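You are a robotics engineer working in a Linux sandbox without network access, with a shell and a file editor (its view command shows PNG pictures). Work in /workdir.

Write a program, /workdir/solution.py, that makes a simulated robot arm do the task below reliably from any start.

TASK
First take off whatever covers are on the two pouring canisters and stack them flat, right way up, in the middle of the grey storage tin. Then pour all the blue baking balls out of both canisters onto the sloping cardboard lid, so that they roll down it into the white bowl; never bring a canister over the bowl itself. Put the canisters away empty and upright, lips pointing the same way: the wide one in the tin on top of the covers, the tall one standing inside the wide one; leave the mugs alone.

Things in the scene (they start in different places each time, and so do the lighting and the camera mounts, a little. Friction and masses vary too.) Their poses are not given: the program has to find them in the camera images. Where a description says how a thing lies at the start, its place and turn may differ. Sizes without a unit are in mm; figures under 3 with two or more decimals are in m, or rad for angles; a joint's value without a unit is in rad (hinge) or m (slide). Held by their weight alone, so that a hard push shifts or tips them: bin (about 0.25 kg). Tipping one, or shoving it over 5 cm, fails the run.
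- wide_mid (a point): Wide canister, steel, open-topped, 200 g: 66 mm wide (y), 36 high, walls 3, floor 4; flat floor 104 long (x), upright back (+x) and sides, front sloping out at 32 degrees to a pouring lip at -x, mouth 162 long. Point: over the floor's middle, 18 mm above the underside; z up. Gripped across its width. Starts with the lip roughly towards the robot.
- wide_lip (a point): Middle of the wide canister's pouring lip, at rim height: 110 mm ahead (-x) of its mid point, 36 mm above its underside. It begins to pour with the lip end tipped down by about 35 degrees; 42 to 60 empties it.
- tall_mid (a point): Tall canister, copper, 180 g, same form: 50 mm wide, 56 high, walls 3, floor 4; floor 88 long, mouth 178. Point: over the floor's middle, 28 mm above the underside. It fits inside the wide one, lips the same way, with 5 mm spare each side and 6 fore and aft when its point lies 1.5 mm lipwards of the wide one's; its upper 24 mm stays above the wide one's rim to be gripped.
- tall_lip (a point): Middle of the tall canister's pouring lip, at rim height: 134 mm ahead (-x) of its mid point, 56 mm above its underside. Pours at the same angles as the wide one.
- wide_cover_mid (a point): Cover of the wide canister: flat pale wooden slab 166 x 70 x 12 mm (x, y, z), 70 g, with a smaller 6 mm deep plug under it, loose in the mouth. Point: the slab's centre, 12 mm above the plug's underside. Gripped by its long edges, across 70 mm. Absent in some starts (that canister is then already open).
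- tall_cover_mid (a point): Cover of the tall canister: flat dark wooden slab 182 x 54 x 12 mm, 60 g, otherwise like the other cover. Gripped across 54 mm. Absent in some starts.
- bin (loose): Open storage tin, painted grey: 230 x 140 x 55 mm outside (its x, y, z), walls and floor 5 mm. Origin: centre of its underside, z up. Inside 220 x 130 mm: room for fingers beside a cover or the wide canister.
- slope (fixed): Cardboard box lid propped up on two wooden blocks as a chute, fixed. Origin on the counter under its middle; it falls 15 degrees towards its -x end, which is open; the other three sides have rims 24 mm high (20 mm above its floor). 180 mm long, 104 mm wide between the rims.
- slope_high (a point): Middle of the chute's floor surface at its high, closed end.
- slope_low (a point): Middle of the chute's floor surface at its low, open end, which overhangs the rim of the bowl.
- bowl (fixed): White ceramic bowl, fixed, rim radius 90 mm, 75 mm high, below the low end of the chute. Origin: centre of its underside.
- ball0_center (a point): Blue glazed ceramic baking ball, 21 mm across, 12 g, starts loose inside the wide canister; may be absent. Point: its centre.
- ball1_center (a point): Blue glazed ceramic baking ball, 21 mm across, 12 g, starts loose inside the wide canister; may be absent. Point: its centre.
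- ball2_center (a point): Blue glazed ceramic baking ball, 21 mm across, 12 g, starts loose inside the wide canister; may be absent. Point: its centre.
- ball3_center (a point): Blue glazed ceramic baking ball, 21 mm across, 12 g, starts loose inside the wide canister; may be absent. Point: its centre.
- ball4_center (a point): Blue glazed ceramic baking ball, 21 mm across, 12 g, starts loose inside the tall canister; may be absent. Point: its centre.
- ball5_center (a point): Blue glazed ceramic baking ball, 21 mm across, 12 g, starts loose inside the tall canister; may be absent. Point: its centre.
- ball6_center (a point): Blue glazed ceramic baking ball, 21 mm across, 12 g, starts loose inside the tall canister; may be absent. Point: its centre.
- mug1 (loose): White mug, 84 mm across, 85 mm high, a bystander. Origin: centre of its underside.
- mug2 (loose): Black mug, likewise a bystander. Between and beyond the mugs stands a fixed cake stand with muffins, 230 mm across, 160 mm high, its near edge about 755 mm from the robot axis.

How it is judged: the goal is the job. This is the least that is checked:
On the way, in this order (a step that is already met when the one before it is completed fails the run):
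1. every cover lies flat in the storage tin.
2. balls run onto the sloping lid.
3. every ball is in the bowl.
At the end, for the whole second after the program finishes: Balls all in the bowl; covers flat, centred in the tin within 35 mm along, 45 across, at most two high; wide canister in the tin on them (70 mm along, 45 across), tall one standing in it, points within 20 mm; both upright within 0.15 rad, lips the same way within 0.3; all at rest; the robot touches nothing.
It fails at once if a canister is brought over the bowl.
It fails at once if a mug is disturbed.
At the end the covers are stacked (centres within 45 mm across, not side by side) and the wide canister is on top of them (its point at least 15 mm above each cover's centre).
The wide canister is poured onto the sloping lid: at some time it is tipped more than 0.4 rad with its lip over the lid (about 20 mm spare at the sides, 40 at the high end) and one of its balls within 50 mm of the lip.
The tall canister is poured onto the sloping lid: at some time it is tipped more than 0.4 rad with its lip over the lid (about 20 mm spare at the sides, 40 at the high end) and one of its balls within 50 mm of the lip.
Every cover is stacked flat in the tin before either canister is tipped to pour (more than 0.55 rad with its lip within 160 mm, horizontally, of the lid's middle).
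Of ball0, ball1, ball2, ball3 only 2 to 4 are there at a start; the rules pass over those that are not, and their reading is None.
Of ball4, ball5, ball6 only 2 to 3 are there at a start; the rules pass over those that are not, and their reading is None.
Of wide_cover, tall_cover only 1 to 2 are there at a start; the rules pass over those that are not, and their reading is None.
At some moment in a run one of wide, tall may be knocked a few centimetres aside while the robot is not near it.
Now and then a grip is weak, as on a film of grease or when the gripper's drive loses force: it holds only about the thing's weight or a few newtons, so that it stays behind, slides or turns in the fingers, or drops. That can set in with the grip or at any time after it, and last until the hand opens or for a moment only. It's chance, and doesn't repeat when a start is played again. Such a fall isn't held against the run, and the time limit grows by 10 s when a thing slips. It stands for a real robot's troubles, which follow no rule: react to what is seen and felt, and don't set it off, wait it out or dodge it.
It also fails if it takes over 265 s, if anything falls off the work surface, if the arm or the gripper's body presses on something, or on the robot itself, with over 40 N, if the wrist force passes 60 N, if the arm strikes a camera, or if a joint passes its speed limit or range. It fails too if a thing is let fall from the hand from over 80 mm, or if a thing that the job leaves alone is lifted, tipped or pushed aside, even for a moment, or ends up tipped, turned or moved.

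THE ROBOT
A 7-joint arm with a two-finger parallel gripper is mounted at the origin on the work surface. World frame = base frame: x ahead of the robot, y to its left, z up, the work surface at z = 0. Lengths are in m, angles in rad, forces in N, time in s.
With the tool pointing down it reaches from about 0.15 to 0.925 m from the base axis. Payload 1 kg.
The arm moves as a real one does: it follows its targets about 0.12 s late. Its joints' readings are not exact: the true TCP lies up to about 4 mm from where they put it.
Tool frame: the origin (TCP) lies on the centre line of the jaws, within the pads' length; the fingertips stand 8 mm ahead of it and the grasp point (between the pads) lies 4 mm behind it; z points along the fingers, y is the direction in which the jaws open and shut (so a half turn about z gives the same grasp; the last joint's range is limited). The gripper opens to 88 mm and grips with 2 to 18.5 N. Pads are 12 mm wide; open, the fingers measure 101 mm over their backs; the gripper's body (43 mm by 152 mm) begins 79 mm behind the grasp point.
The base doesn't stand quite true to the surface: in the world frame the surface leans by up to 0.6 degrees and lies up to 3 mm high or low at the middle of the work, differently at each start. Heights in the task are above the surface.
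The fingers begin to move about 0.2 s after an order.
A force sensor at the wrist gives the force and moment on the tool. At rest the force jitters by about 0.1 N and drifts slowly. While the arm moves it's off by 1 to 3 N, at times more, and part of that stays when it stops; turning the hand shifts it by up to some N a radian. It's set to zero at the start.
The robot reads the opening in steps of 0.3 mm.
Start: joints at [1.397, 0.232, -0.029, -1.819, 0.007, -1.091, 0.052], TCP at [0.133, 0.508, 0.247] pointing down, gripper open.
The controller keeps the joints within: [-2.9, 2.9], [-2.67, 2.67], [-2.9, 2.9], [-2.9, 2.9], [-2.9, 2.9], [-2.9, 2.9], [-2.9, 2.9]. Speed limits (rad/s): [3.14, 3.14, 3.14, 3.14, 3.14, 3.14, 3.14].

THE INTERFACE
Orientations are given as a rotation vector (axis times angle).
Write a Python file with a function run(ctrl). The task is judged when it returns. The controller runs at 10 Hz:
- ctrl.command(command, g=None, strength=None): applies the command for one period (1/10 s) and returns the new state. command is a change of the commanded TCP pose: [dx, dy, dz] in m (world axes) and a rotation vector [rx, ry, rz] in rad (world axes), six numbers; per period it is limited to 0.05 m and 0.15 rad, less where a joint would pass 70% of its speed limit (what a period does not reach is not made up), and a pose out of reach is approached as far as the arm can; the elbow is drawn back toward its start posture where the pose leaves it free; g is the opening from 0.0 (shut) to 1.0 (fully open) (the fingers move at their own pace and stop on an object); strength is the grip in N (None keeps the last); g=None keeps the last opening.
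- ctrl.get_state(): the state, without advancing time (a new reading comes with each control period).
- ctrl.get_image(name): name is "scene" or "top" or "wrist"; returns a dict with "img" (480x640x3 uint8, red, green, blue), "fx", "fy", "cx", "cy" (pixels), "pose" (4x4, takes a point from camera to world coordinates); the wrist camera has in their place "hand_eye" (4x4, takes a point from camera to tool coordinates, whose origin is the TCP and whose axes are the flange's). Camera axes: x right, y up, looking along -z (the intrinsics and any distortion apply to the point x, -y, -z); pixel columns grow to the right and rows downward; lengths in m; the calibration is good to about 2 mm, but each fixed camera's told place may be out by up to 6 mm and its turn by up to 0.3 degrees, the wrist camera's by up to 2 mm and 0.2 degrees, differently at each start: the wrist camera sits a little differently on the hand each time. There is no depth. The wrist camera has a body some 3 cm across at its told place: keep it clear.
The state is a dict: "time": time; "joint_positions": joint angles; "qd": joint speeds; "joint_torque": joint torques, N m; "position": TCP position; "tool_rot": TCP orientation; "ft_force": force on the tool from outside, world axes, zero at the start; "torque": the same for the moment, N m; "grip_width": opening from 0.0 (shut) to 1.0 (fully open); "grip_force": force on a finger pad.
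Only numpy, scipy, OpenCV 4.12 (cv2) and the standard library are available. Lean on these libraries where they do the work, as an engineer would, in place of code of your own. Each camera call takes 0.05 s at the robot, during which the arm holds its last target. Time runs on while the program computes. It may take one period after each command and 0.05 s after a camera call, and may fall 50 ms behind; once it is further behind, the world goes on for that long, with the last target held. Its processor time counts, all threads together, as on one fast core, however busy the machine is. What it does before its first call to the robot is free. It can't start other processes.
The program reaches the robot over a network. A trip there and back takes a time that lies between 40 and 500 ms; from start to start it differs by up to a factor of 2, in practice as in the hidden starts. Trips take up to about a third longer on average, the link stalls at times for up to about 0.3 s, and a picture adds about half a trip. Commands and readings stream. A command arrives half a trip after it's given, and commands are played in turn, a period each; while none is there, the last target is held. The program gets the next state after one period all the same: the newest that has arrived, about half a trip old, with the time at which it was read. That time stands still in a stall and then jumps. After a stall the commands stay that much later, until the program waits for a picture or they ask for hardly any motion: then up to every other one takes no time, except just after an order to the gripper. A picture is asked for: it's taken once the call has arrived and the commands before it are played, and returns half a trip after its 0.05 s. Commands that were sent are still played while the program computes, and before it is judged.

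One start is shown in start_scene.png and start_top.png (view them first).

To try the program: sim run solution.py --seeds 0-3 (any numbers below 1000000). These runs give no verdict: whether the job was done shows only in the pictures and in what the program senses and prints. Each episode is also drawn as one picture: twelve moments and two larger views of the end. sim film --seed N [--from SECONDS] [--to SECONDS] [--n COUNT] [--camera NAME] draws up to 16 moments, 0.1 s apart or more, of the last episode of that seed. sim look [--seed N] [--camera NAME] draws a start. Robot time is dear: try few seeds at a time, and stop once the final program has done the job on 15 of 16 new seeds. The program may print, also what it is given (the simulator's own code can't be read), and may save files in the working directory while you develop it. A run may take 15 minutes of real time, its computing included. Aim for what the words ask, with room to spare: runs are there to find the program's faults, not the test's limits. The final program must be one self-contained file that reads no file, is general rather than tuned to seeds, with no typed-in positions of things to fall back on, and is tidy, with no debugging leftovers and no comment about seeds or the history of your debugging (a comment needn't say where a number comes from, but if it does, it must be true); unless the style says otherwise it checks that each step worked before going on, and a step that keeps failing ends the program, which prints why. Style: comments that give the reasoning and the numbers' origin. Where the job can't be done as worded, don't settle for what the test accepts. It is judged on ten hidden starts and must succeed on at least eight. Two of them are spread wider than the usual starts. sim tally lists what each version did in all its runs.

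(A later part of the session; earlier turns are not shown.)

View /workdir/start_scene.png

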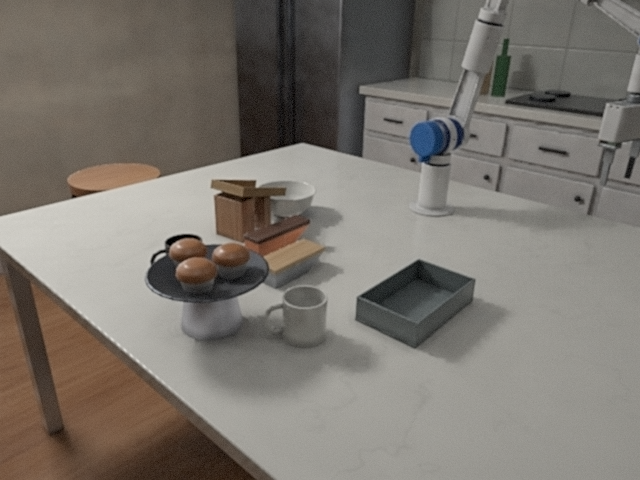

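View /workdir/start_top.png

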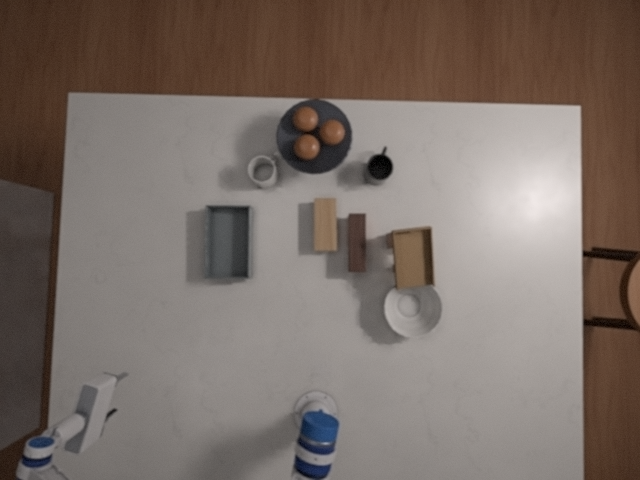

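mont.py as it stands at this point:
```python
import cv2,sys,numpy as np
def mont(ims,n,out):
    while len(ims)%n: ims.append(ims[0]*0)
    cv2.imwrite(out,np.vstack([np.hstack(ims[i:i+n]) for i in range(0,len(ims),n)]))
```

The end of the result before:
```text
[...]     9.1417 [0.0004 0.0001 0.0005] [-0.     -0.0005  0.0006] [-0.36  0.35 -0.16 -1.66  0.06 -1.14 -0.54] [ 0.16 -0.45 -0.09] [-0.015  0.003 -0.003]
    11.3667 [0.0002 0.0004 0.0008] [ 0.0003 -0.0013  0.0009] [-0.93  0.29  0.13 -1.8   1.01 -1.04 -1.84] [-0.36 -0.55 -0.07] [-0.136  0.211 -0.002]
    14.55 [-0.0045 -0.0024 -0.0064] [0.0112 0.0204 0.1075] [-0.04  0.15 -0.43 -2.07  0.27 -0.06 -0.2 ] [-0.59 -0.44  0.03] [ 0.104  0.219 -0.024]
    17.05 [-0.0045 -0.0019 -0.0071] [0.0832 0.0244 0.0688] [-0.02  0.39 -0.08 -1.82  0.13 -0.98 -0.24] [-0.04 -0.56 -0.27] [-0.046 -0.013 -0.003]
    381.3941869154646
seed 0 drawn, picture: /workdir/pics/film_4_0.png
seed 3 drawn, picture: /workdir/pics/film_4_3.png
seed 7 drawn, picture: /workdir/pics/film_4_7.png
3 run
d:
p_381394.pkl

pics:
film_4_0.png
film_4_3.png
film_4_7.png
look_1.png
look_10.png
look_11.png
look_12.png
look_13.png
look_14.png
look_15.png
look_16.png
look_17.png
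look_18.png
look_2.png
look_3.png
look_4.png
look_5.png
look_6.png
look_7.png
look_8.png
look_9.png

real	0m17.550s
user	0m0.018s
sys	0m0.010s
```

```bash
cd /workdir; ls d; python3 -c "
from mont import *
import pickle
p,l=pickle.load(open('d/p_381394.pkl','rb'))
mont([i['img'][...,::-1] for n,i,s in p[1:]],3,'m.png')"
```

View /workdir/m.png

View /workdir/pics/film_4_0.png

```text
p_381394.pkl
```

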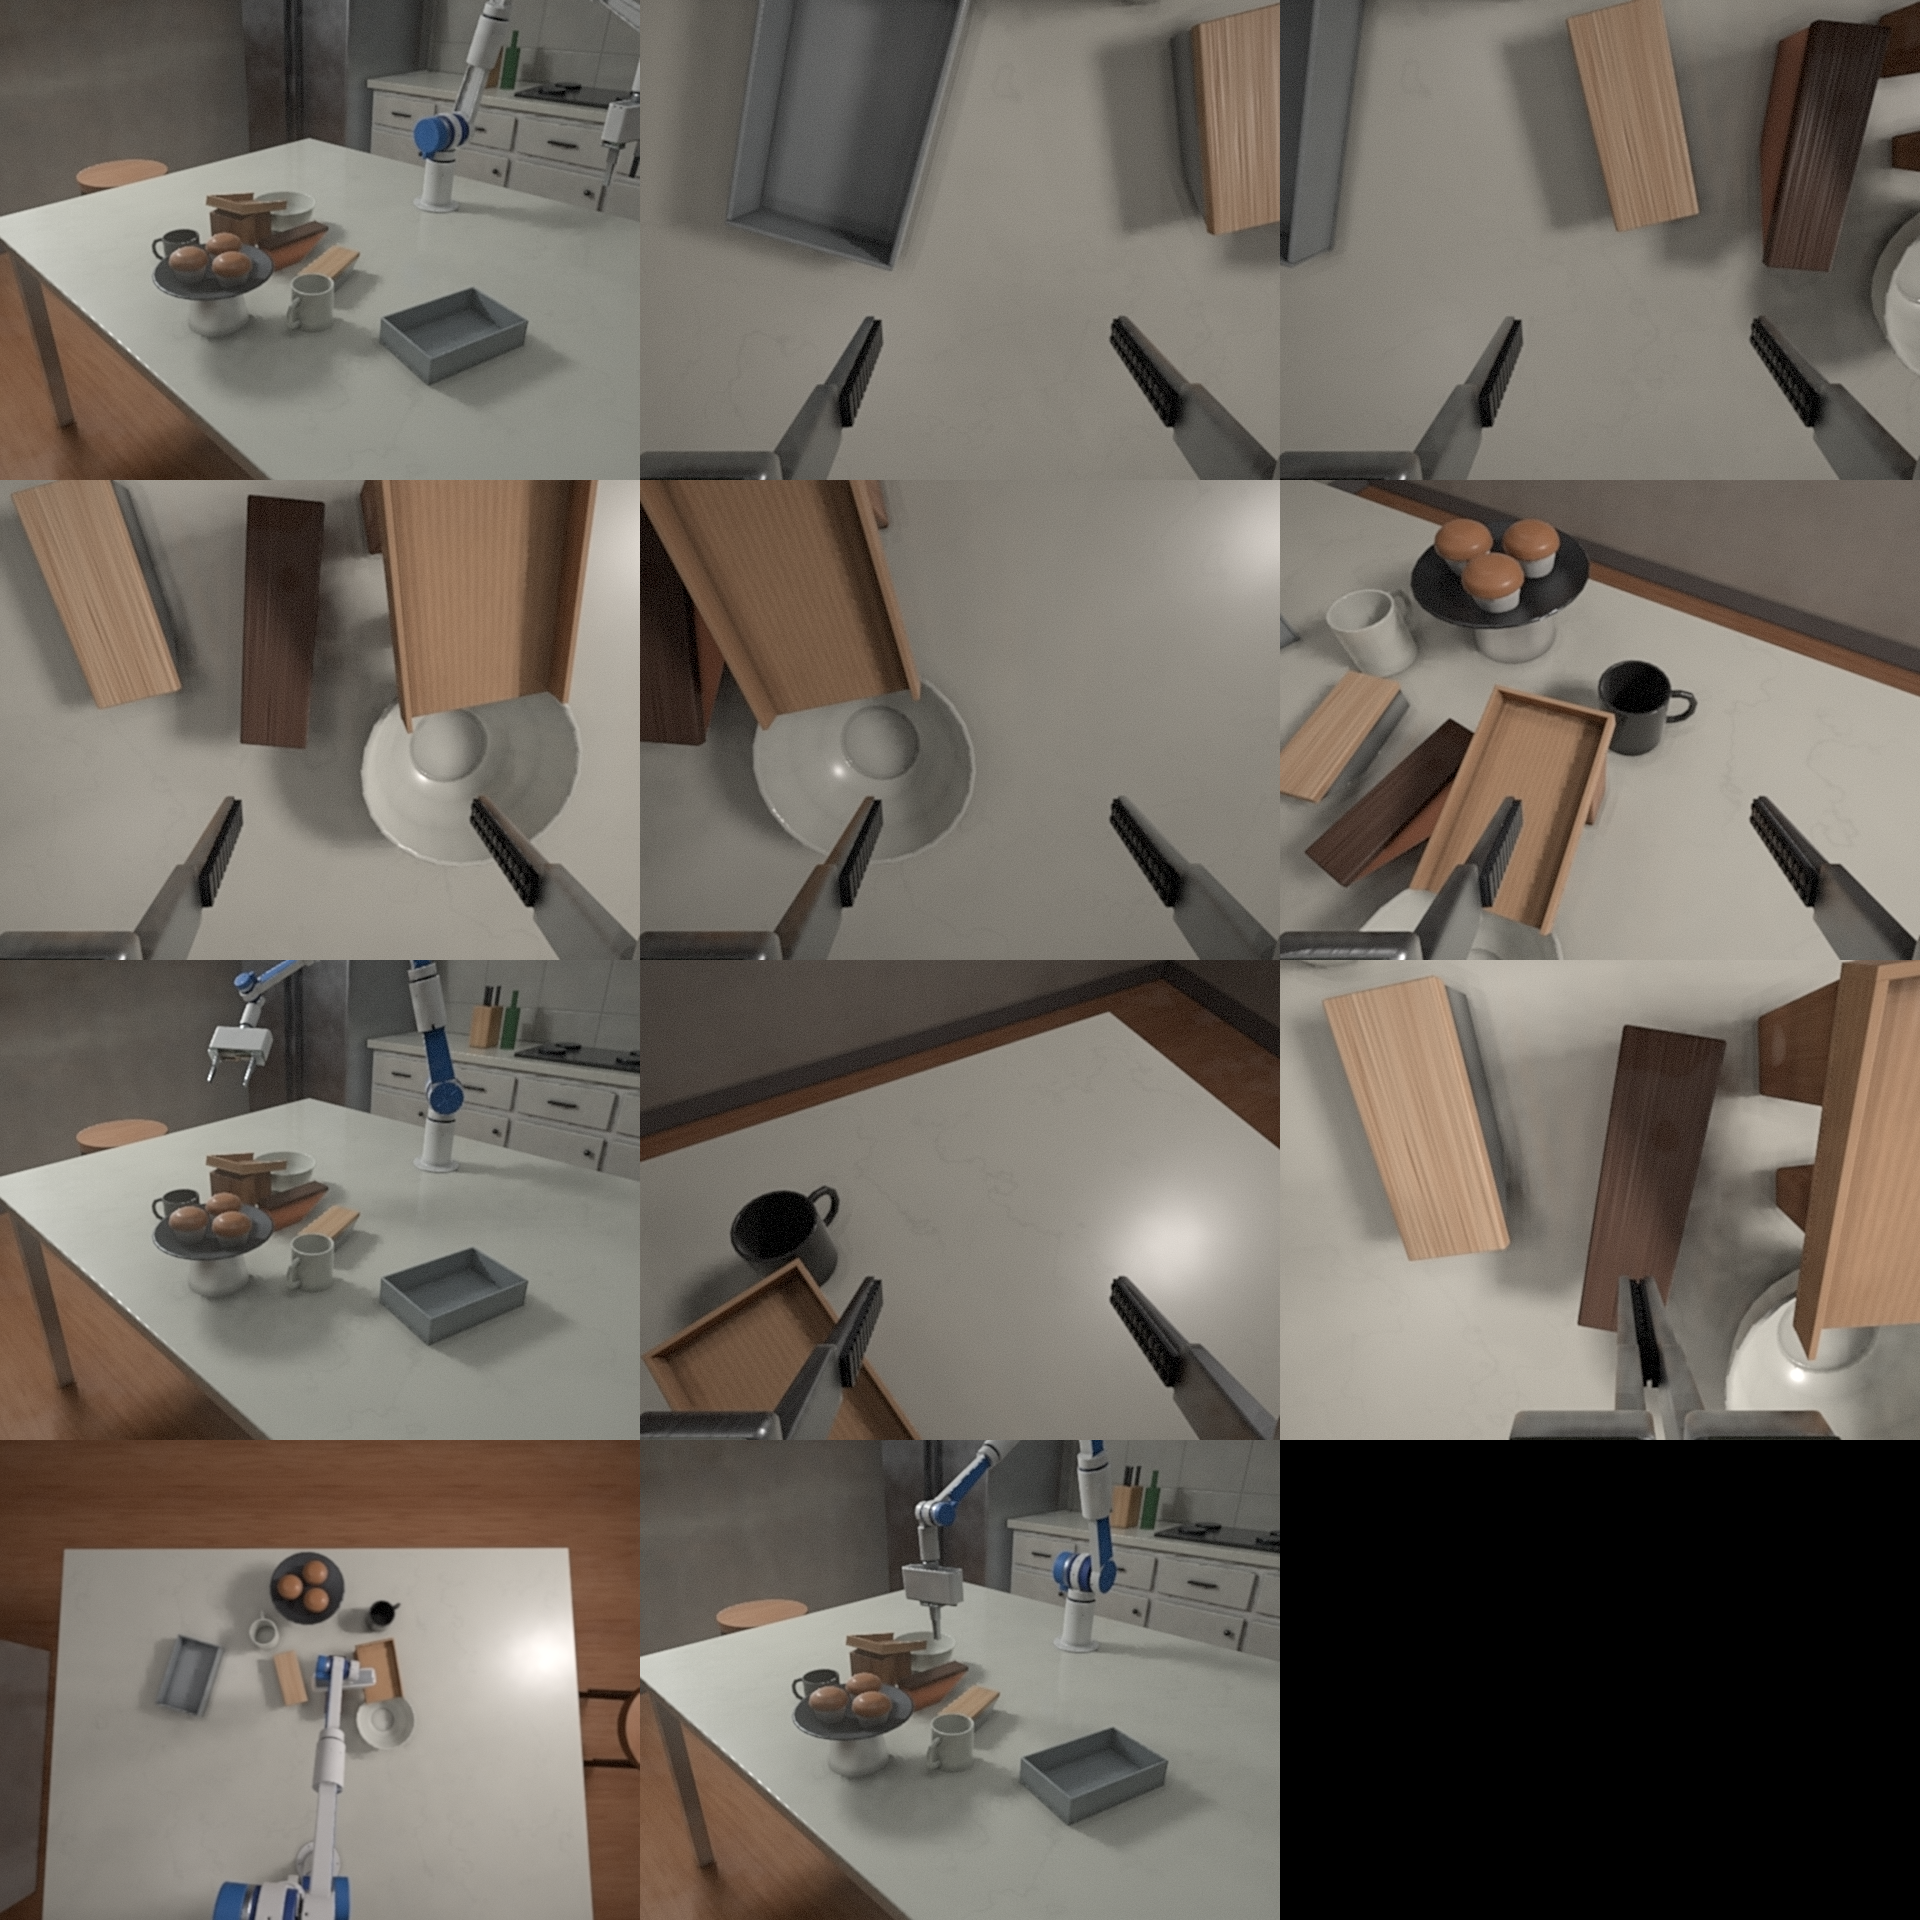

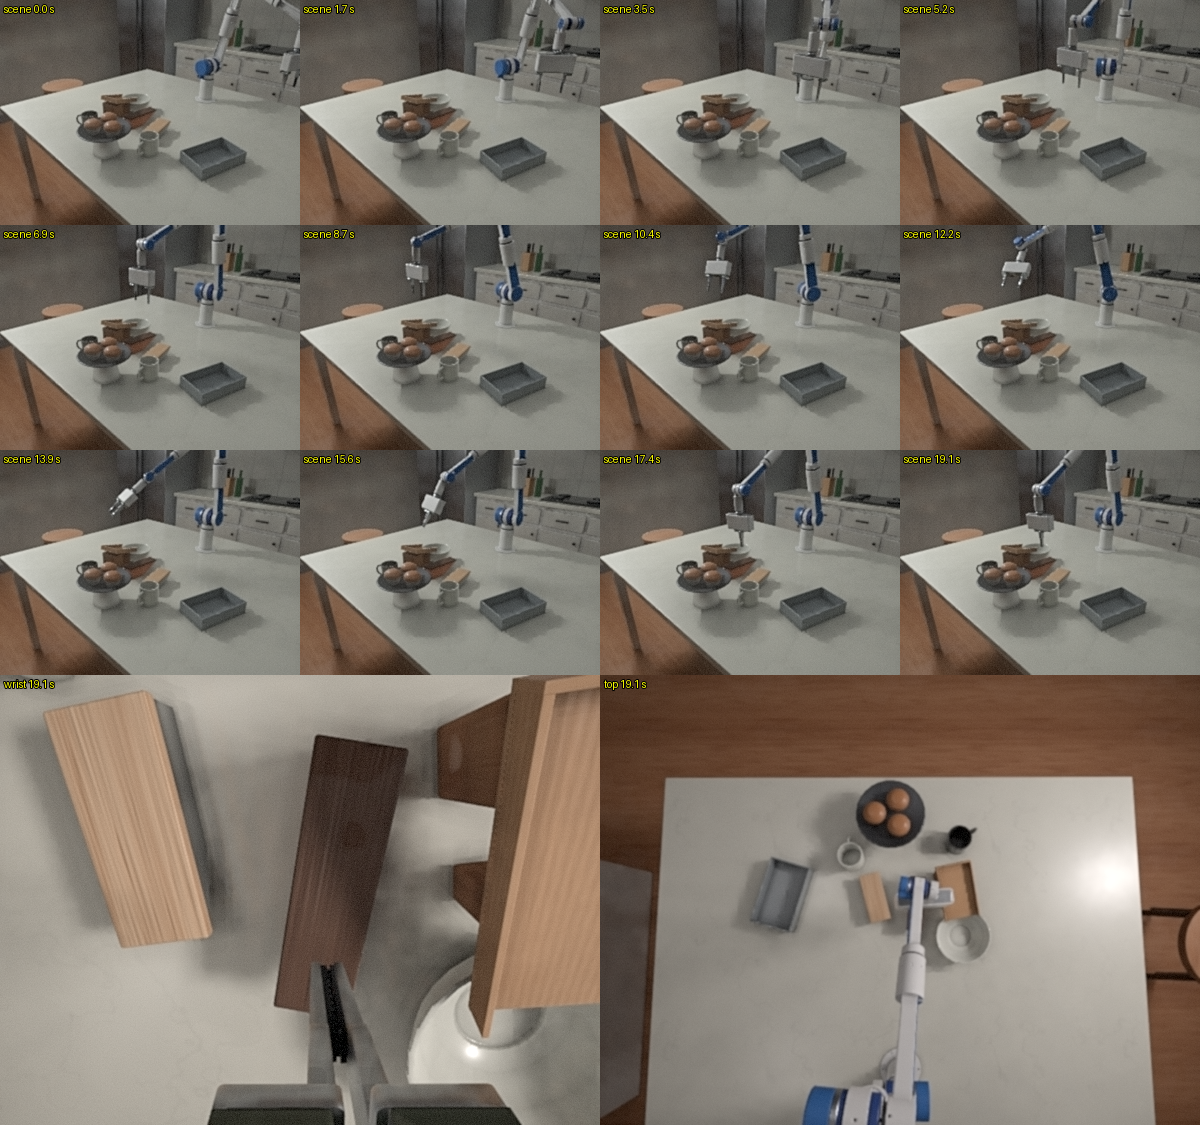

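```bash
cd /workdir; cat > kin.py <<'E'
import pickle,numpy as np
from scipy.spatial.transform import Rotation as Ro
import itertools
p,l=pickle.load(open('d/p_381394.pkl','rb'))
Q=np.array([s['joint_positions'] for _,s in l]);P=np.array([s['position'] for _,s in l]);R=Ro.from_rotvec([s['tool_rot'] for _,s in l])
best=[]
for sg in itertools.product([1,-1],repeat=6):
    sg=(1,)+sg;r=Ro.identity(len(Q));Rs=[]
    for i,a in enumerate('zyzyzyz'): r=r*Ro.from_euler(a,sg[i]*Q[:,i:i+1]);Rs.append(r)
    d=r.inv()*R; best.append(((d*d.mean().inv()).magnitude().mean(),sg,d.mean().as_rotvec(),Rs))
b=min(best,key=lambda t:t[0]);print(b[:3]);Rs=[r.as_matrix() for r in b[3]]
A=np.stack([Rs[0][:,:,2],Rs[2][:,:,2],Rs[4][:,:,2],Rs[6][:,:,2],Rs[2][:,:,0],Rs[3][:,:,0],Rs[5][:,:,0],Rs[0][:,:,0]],-1).reshape(-1,8)
x=np.linalg.lstsq(A,P.ravel(),rcond=None)[0];print(x,np.std(A@x-P.ravel()))
for c,s in l[-30:]: print(s['time'],(c-s['position']).round(4),s['grip_width'],s['grip_force'],s['ft_force'].round(2))
E
python3 kin.py; for s in $(seq 19 36); do sim look --seed $s --camera top >/dev/null; done
cat > v0.py <<'E'
import numpy as np, cv2
from scipy.spatial.transform import Rotation
def pose(xyz=(0,0,0), yaw=0., pitch=0., roll=0.):
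    T=np.eye(4);T[:3,:3]=Rotation.from_euler('ZYX',[yaw,pitch,roll]).as_matrix();T[:3,3]=xyz;return T
class View:
    def __init__(s,shot,T):
        s.rgb=shot['img'];s.T=T
        K=np.array([[shot['fx'],0,shot['cx']],[0,shot['fy'],shot['cy']],[0,0,1]])
        s.P=K@np.diag([1,-1,-1])@np.linalg.inv(T)[:3]
        s.log=np.log(s.rgb.astype(np.float32)+12)
def scan(v,L,W,z,kind,skip=(),yaws=np.radians(np.arange(-90,90,5))):
    lg=cv2.GaussianBlur(v.log,(0,0),.7); lg=lg-np.median(lg[150:380:3,150:490:3].reshape(-1,3),0)
    warm=np.clip((lg[...,0]-lg[...,2]-.08)/.12,0,1); lum=lg.mean(2)
    m={'pale':warm*np.clip((lg[...,0]+.55)/.25,0,1),'card':warm,'dark':warm*np.clip((-.3-lg[...,1])/.2,0,1),'grey':(1-warm)*np.clip((-.05-lum)/.2,0,1)}[kind]
    src=np.dstack([m,lg[...,2]]).astype(np.float32)
    res=.003;N=400;out=[]
    l,w=int(L/res/2+.5),int(W/res/2+.5)
    for a in yaws:
        G=pose((.5,0,z),a)@np.array([[res,0,-N/2*res],[0,res,-N/2*res],[0,0,0],[0,0,1]])
        mm,g=cv2.split(cv2.warpPerspective(src,v.P@G,(N,N),flags=cv2.INTER_LINEAR|cv2.WARP_INVERSE_MAP))
        gx,gy=abs(cv2.Sobel(g,-1,1,0,scale=1/8)),abs(cv2.Sobel(g,-1,0,1,scale=1/8))
        ex=cv2.blur(np.clip((gx-gy)/.12,0,1),(1,2*w-1));ey=cv2.blur(np.clip((gy-gx)/.12,0,1),(2*l-1,1))
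        e=np.sqrt(np.sqrt((np.roll(ex,l,1)+.05)*(np.roll(ex,-l,1)+.05)*(np.roll(ey,w,0)+.05)*(np.roll(ey,-w,0)+.05)))
        sc=e*cv2.blur(mm,(2*l-1,2*w-1))
        _,s,_,(i,j)=cv2.minMaxLoc(sc); out.append((s,pose((G@[i,j,1])[:3],a)))
    return max(out,key=lambda t:t[0])
MOD=dict(tin=(.23,.14,.055,'grey'),chute=(.18,.112,.125,'card'),wc=(.166,.07,.048,'pale'),w=(.162,.066,.036,'grey'),t=(.18,.053,.062,'dark'))
if __name__=='__main__':
    import pickle,time;from mont import mont
    sh=pickle.load(open('d/p_381394.pkl','rb'))[0][0][1];ims=[]
    for i in range(1,37):
        im=cv2.imread(f'pics/look_{i}.png');sh['img']=im[...,::-1].copy();v=View(sh,sh['pose']);t=time.time();o=[]
        for (k,m),c in zip(MOD.items(),[(255,0,0),(0,255,0),(0,0,255),(255,255,0),(0,255,255)]):
            s,T=scan(v,*m);o.append('%s %.2f (%.2f %.2f)'%(k,s,*T[:2,3]))
            q=v.P@T@np.array([[a*m[0]/2,b*m[1]/2,0,1] for a,b in[(1,1),(1,-1),(-1,-1),(-1,1)]]).T
            if s>.55:cv2.polylines(im,[(q[:2]/q[2]).T.round().astype(np.int32)],True,c)
        print(i,*o,round(time.time()-t,2));ims.append(im[130:350,160:480])
    mont(ims,6,'m.png')
E
python3 v0.py
```

View /workdir/m.png

```text
(np.float64(4.1879155378609676e-16), (1, 1, 1, -1, 1, -1, 1), array([2.77792146e-18, 3.48786850e-16, 3.14159265e+00]))
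[ 0.29509101  0.44046685  0.51823321  0.24461851  0.03004501 -0.01515949
 -0.01608496 -0.09408528] 0.008818678916056014
13.8333 [0.0069 0.0008 0.009 ] 1.0014185201997277 0.0 [ 0.27 -1.72  1.06]
13.9417 [ 0.0059 -0.0003  0.0085] 1.0014185201997277 0.0 [ 0.24 -1.46  1.07]
14.0417 [ 0.0054 -0.0002  0.0078] 1.0014185201997277 0.0 [ 0.46 -1.28  1.08]
14.1417 [0.0056 0.001  0.0073] 1.0014185201997277 0.0 [ 0.66 -1.22  0.82]
14.2417 [0.0059 0.0024 0.0069] 1.0014185201997277 0.0 [ 0.51 -1.55  1.11]
14.3417 [0.0052 0.0025 0.0066] 1.0014185201997277 0.0 [ 0.46 -1.56  1.09]
14.4333 [0.0046 0.0024 0.0065] 1.0014185201997277 0.0 [ 0.57 -1.7   0.7 ]
14.7833 [0.0048 0.0046 0.006 ] 1.0014185201997277 0.0 [ 0.53 -1.55  1.09]
14.8833 [0.0049 0.0127 0.0016] 1.0014185201997277 0.0 [ 0.5  -1.78  0.91]
14.9833 [ 0.0052  0.0233 -0.0036] 1.0014185201997277 0.0 [ 0.21 -1.6   0.79]
15.0833 [ 0.0059  0.0339 -0.009 ] 0.9145029505220155 0.0 [ 0.06 -1.13  1.14]
15.1833 [ 0.0059  0.0442 -0.0149] 0.7179981842941444 0.0 [ 0.65 -1.03  1.04]
15.275 [ 0.0066  0.0557 -0.0205] 0.5252723558783478 0.0 [ 0.8  -1.79  0.69]
15.3833 [ 0.0068  0.0619 -0.0235] 0.29475714934180663 0.0 [ 0.98 -2.55  1.3 ]
15.4833 [ 0.0065  0.0657 -0.0256] 0.0869155696777122 0.0 [ 0.41 -1.71  1.74]
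15.5833 [ 0.0061  0.0664 -0.0263] 0.011336813436223333 0.0 [ 0.7  -3.03  0.85]
15.6833 [ 0.0056  0.0639 -0.0255] 0.003778937812074444 0.0 [ 1.94 -1.81 -0.09]
15.775 [ 0.0054  0.0614 -0.0244] 0.003778937812074444 0.0 [ 1.61 -0.82  0.57]
15.875 [ 0.0053  0.0542 -0.0207] 0.003778937812074444 0.0 [ 1.74 -1.32 -0.03]
15.9833 [ 0.0053  0.0429 -0.0148] 0.003778937812074444 0.0 [ 1.29 -1.22  0.39]
16.0833 [ 0.0053  0.0318 -0.009 ] 0.003778937812074444 0.0 [ 2.2  -1.42 -0.06]
16.1833 [ 0.0053  0.0193 -0.0025] 0.003778937812074444 0.0 [ 1.05 -1.31  0.45]
16.2833 [0.0053 0.0087 0.0031] 0.003778937812074444 0.0 [ 1.22 -1.31 -0.31]
16.3833 [0.0052 0.0033 0.0059] 0.003778937812074444 0.0 [ 0.67 -1.23 -0.09]
16.4833 [0.0053 0.0021 0.0067] 0.003778937812074444 0.0 [ 1.28 -1.1  -0.18]
16.575 [0.0053 0.0021 0.0068] 0.003778937812074444 0.0 [ 1.07 -1.02 -0.09]
16.6833 [0.0052 0.0022 0.007 ] 0.003778937812074444 0.0 [ 0.92 -0.91 -0.15]
16.7833 [0.0049 0.0021 0.0071] 0.003778937812074444 0.0 [ 1.   -1.03 -0.03]
16.8833 [0.0047 0.002  0.0073] 0.003778937812074444 0.0 [ 1.3  -1.07  0.01]
16.975 [0.0044 0.0019 0.0073] 0.003778937812074444 0.0 [ 1.02 -1.1  -0.05]
1 tin 0.48 (0.50 -0.31) chute 0.64 (0.50 0.27) wc 0.39 (0.61 -0.15) w 0.43 (0.82 -0.19) t 0.82 (0.59 0.04) 0.69
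2 tin 0.60 (0.42 0.20) chute 0.68 (0.40 -0.40) wc 0.58 (0.52 -0.21) w 0.48 (0.78 -0.12) t 0.89 (0.54 0.04) 0.66
3 tin 0.88 (0.44 -0.33) chute 0.58 (0.54 0.22) wc 0.47 (0.55 0.25) w 0.47 (0.47 -0.37) t 0.56 (0.59 -0.19) 0.58
4 tin 0.44 (0.45 0.39) chute 0.63 (0.52 -0.35) wc 0.48 (0.63 -0.16) w 0.42 (0.81 -0.19) t 0.86 (0.54 0.17) 0.66
5 tin 0.70 (0.47 -0.33) chute 0.52 (0.54 0.37) wc 0.36 (0.53 0.39) w 0.45 (0.80 -0.18) t 0.88 (0.65 -0.12) 0.64
6 tin 0.46 (0.48 0.41) chute 0.58 (0.59 -0.21) wc 0.37 (0.65 0.01) w 0.31 (0.76 -0.19) t 0.48 (0.50 0.20) 0.6
7 tin 0.76 (0.48 -0.34) chute 0.83 (0.56 0.26) wc 0.36 (0.55 0.29) w 0.65 (0.65 0.08) t 0.95 (0.55 -0.09) 0.62
8 tin 0.57 (0.57 0.42) chute 0.64 (0.54 -0.23) wc 0.41 (0.55 -0.24) w 0.41 (0.73 -0.17) t 0.93 (0.53 -0.05) 0.62
9 tin 0.70 (0.56 -0.33) chute 0.48 (0.44 0.37) wc 0.37 (0.43 0.38) w 0.59 (0.55 -0.06) t 0.92 (0.49 0.12) 0.53
10 tin 0.43 (0.61 0.24) chute 0.56 (0.53 -0.36) wc 0.42 (0.54 -0.37) w 0.47 (0.75 -0.15) t 0.77 (0.62 0.04) 0.56
11 tin 0.50 (0.44 0.34) chute 0.63 (0.46 -0.37) wc 0.37 (0.46 -0.38) w 0.43 (0.73 -0.16) t 0.53 (0.53 0.13) 0.61
12 tin 0.63 (0.42 -0.22) chute 0.49 (0.52 0.22) wc 0.47 (0.58 0.04) w 0.39 (0.70 -0.21) t 0.82 (0.64 -0.11) 0.55
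13 tin 0.62 (0.50 -0.18) chute 0.42 (0.51 0.26) wc 0.40 (0.51 0.28) w 0.42 (0.57 0.09) t 0.86 (0.62 -0.03) 0.6
14 tin 0.59 (0.50 -0.38) chute 0.50 (0.46 0.38) wc 0.38 (0.55 0.09) w 0.43 (0.77 -0.15) t 0.88 (0.56 -0.10) 0.57
15 tin 0.41 (0.55 0.33) chute 0.54 (0.48 -0.31) wc 0.33 (0.58 -0.02) w 0.32 (0.48 0.37) t 0.44 (0.64 0.07) 0.57
16 tin 0.71 (0.60 -0.39) chute 0.49 (0.47 0.31) wc 0.32 (0.46 0.33) w 0.55 (0.51 0.19) t 0.84 (0.52 -0.22) 0.56
17 tin 0.56 (0.57 0.17) chute 0.52 (0.50 -0.38) wc 0.41 (0.57 -0.05) w 0.37 (0.79 -0.14) t 0.49 (0.54 -0.17) 0.58
18 tin 0.76 (0.51 -0.40) chute 0.49 (0.53 0.26) wc 0.50 (0.55 0.01) w 0.42 (0.53 -0.46) t 0.92 (0.66 0.12) 0.46
19 tin 0.73 (0.52 -0.30) chute 0.57 (0.52 0.33) wc 0.38 (0.53 0.35) w 0.53 (0.62 -0.12) t 0.82 (0.60 0.03) 0.51
20 tin 0.56 (0.52 -0.34) chute 0.65 (0.48 0.34) wc 0.35 (0.48 0.36) w 0.65 (0.53 0.05) t 0.83 (0.60 -0.16) 0.55
21 tin 0.43 (0.48 0.40) chute 0.64 (0.55 -0.16) wc 0.34 (0.60 0.16) w 0.39 (0.76 -0.14) t 0.67 (0.57 -0.01) 0.61
22 tin 0.72 (0.46 -0.31) chute 0.73 (0.43 0.36) wc 0.46 (0.41 0.39) w 0.39 (0.59 -0.06) t 0.97 (0.49 0.15) 0.59
23 tin 0.49 (0.63 0.29) chute 0.59 (0.58 -0.17) wc 0.37 (0.58 -0.19) w 0.46 (0.74 -0.14) t 0.96 (0.61 0.12) 0.61
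24 tin 0.60 (0.52 -0.39) chute 0.51 (0.43 0.27) wc 0.43 (0.50 0.08) w 0.48 (0.78 -0.20) t 0.57 (0.64 -0.03) 0.57
25 tin 0.36 (0.58 0.28) chute 0.58 (0.56 -0.34) wc 0.32 (0.58 -0.05) w 0.31 (0.80 -0.17) t 0.70 (0.60 -0.15) 0.66
26 tin 0.48 (0.50 0.38) chute 0.57 (0.48 -0.35) wc 0.35 (0.49 -0.37) w 0.40 (0.62 -0.20) t 0.83 (0.53 0.10) 0.47
27 tin 0.69 (0.65 -0.33) chute 0.54 (0.50 0.29) wc 0.53 (0.50 0.32) w 0.40 (0.68 -0.37) t 0.47 (0.57 -0.15) 0.44
28 tin 0.43 (0.50 0.37) chute 0.56 (0.51 -0.29) wc 0.44 (0.52 -0.29) w 0.48 (0.71 -0.18) t 0.68 (0.59 -0.08) 0.53
29 tin 0.46 (0.60 0.30) chute 0.61 (0.48 -0.36) wc 0.38 (0.47 -0.38) w 0.51 (0.63 -0.20) t 0.93 (0.62 0.00) 0.51
30 tin 0.50 (0.39 0.28) chute 0.85 (0.45 -0.38) wc 0.31 (0.51 -0.03) w 0.45 (-0.11 0.01) t 0.51 (0.51 -0.19) 0.49
31 tin 0.53 (0.50 -0.22) chute 0.63 (0.45 0.35) wc 0.44 (0.53 0.00) w 0.43 (0.71 -0.16) t 0.91 (0.51 0.12) 0.5
32 tin 0.54 (0.60 -0.33) chute 0.65 (0.54 0.33) wc 0.36 (0.53 0.35) w 0.65 (0.56 0.18) t 0.94 (0.57 -0.00) 0.52
33 tin 0.55 (0.53 -0.44) chute 0.70 (0.49 0.40) wc 0.41 (0.65 0.00) w 0.53 (0.78 -0.14) t 0.90 (0.54 -0.13) 0.53
34 tin 0.37 (0.43 0.27) chute 0.41 (0.44 -0.28) wc 0.33 (0.44 -0.29) w 0.52 (0.53 0.13) t 0.57 (0.60 -0.03) 0.49
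35 tin 0.56 (0.47 -0.41) chute 0.59 (0.50 0.31) wc 0.26 (0.50 0.33) w 0.49 (0.64 0.05) t 0.67 (0.54 -0.06) 0.4
36 tin 0.61 (0.64 0.25) chute 0.66 (0.54 -0.26) wc 0.38 (0.69 0.02) w 0.44 (0.78 -0.18) t 0.71 (0.58 -0.10) 0.38
```

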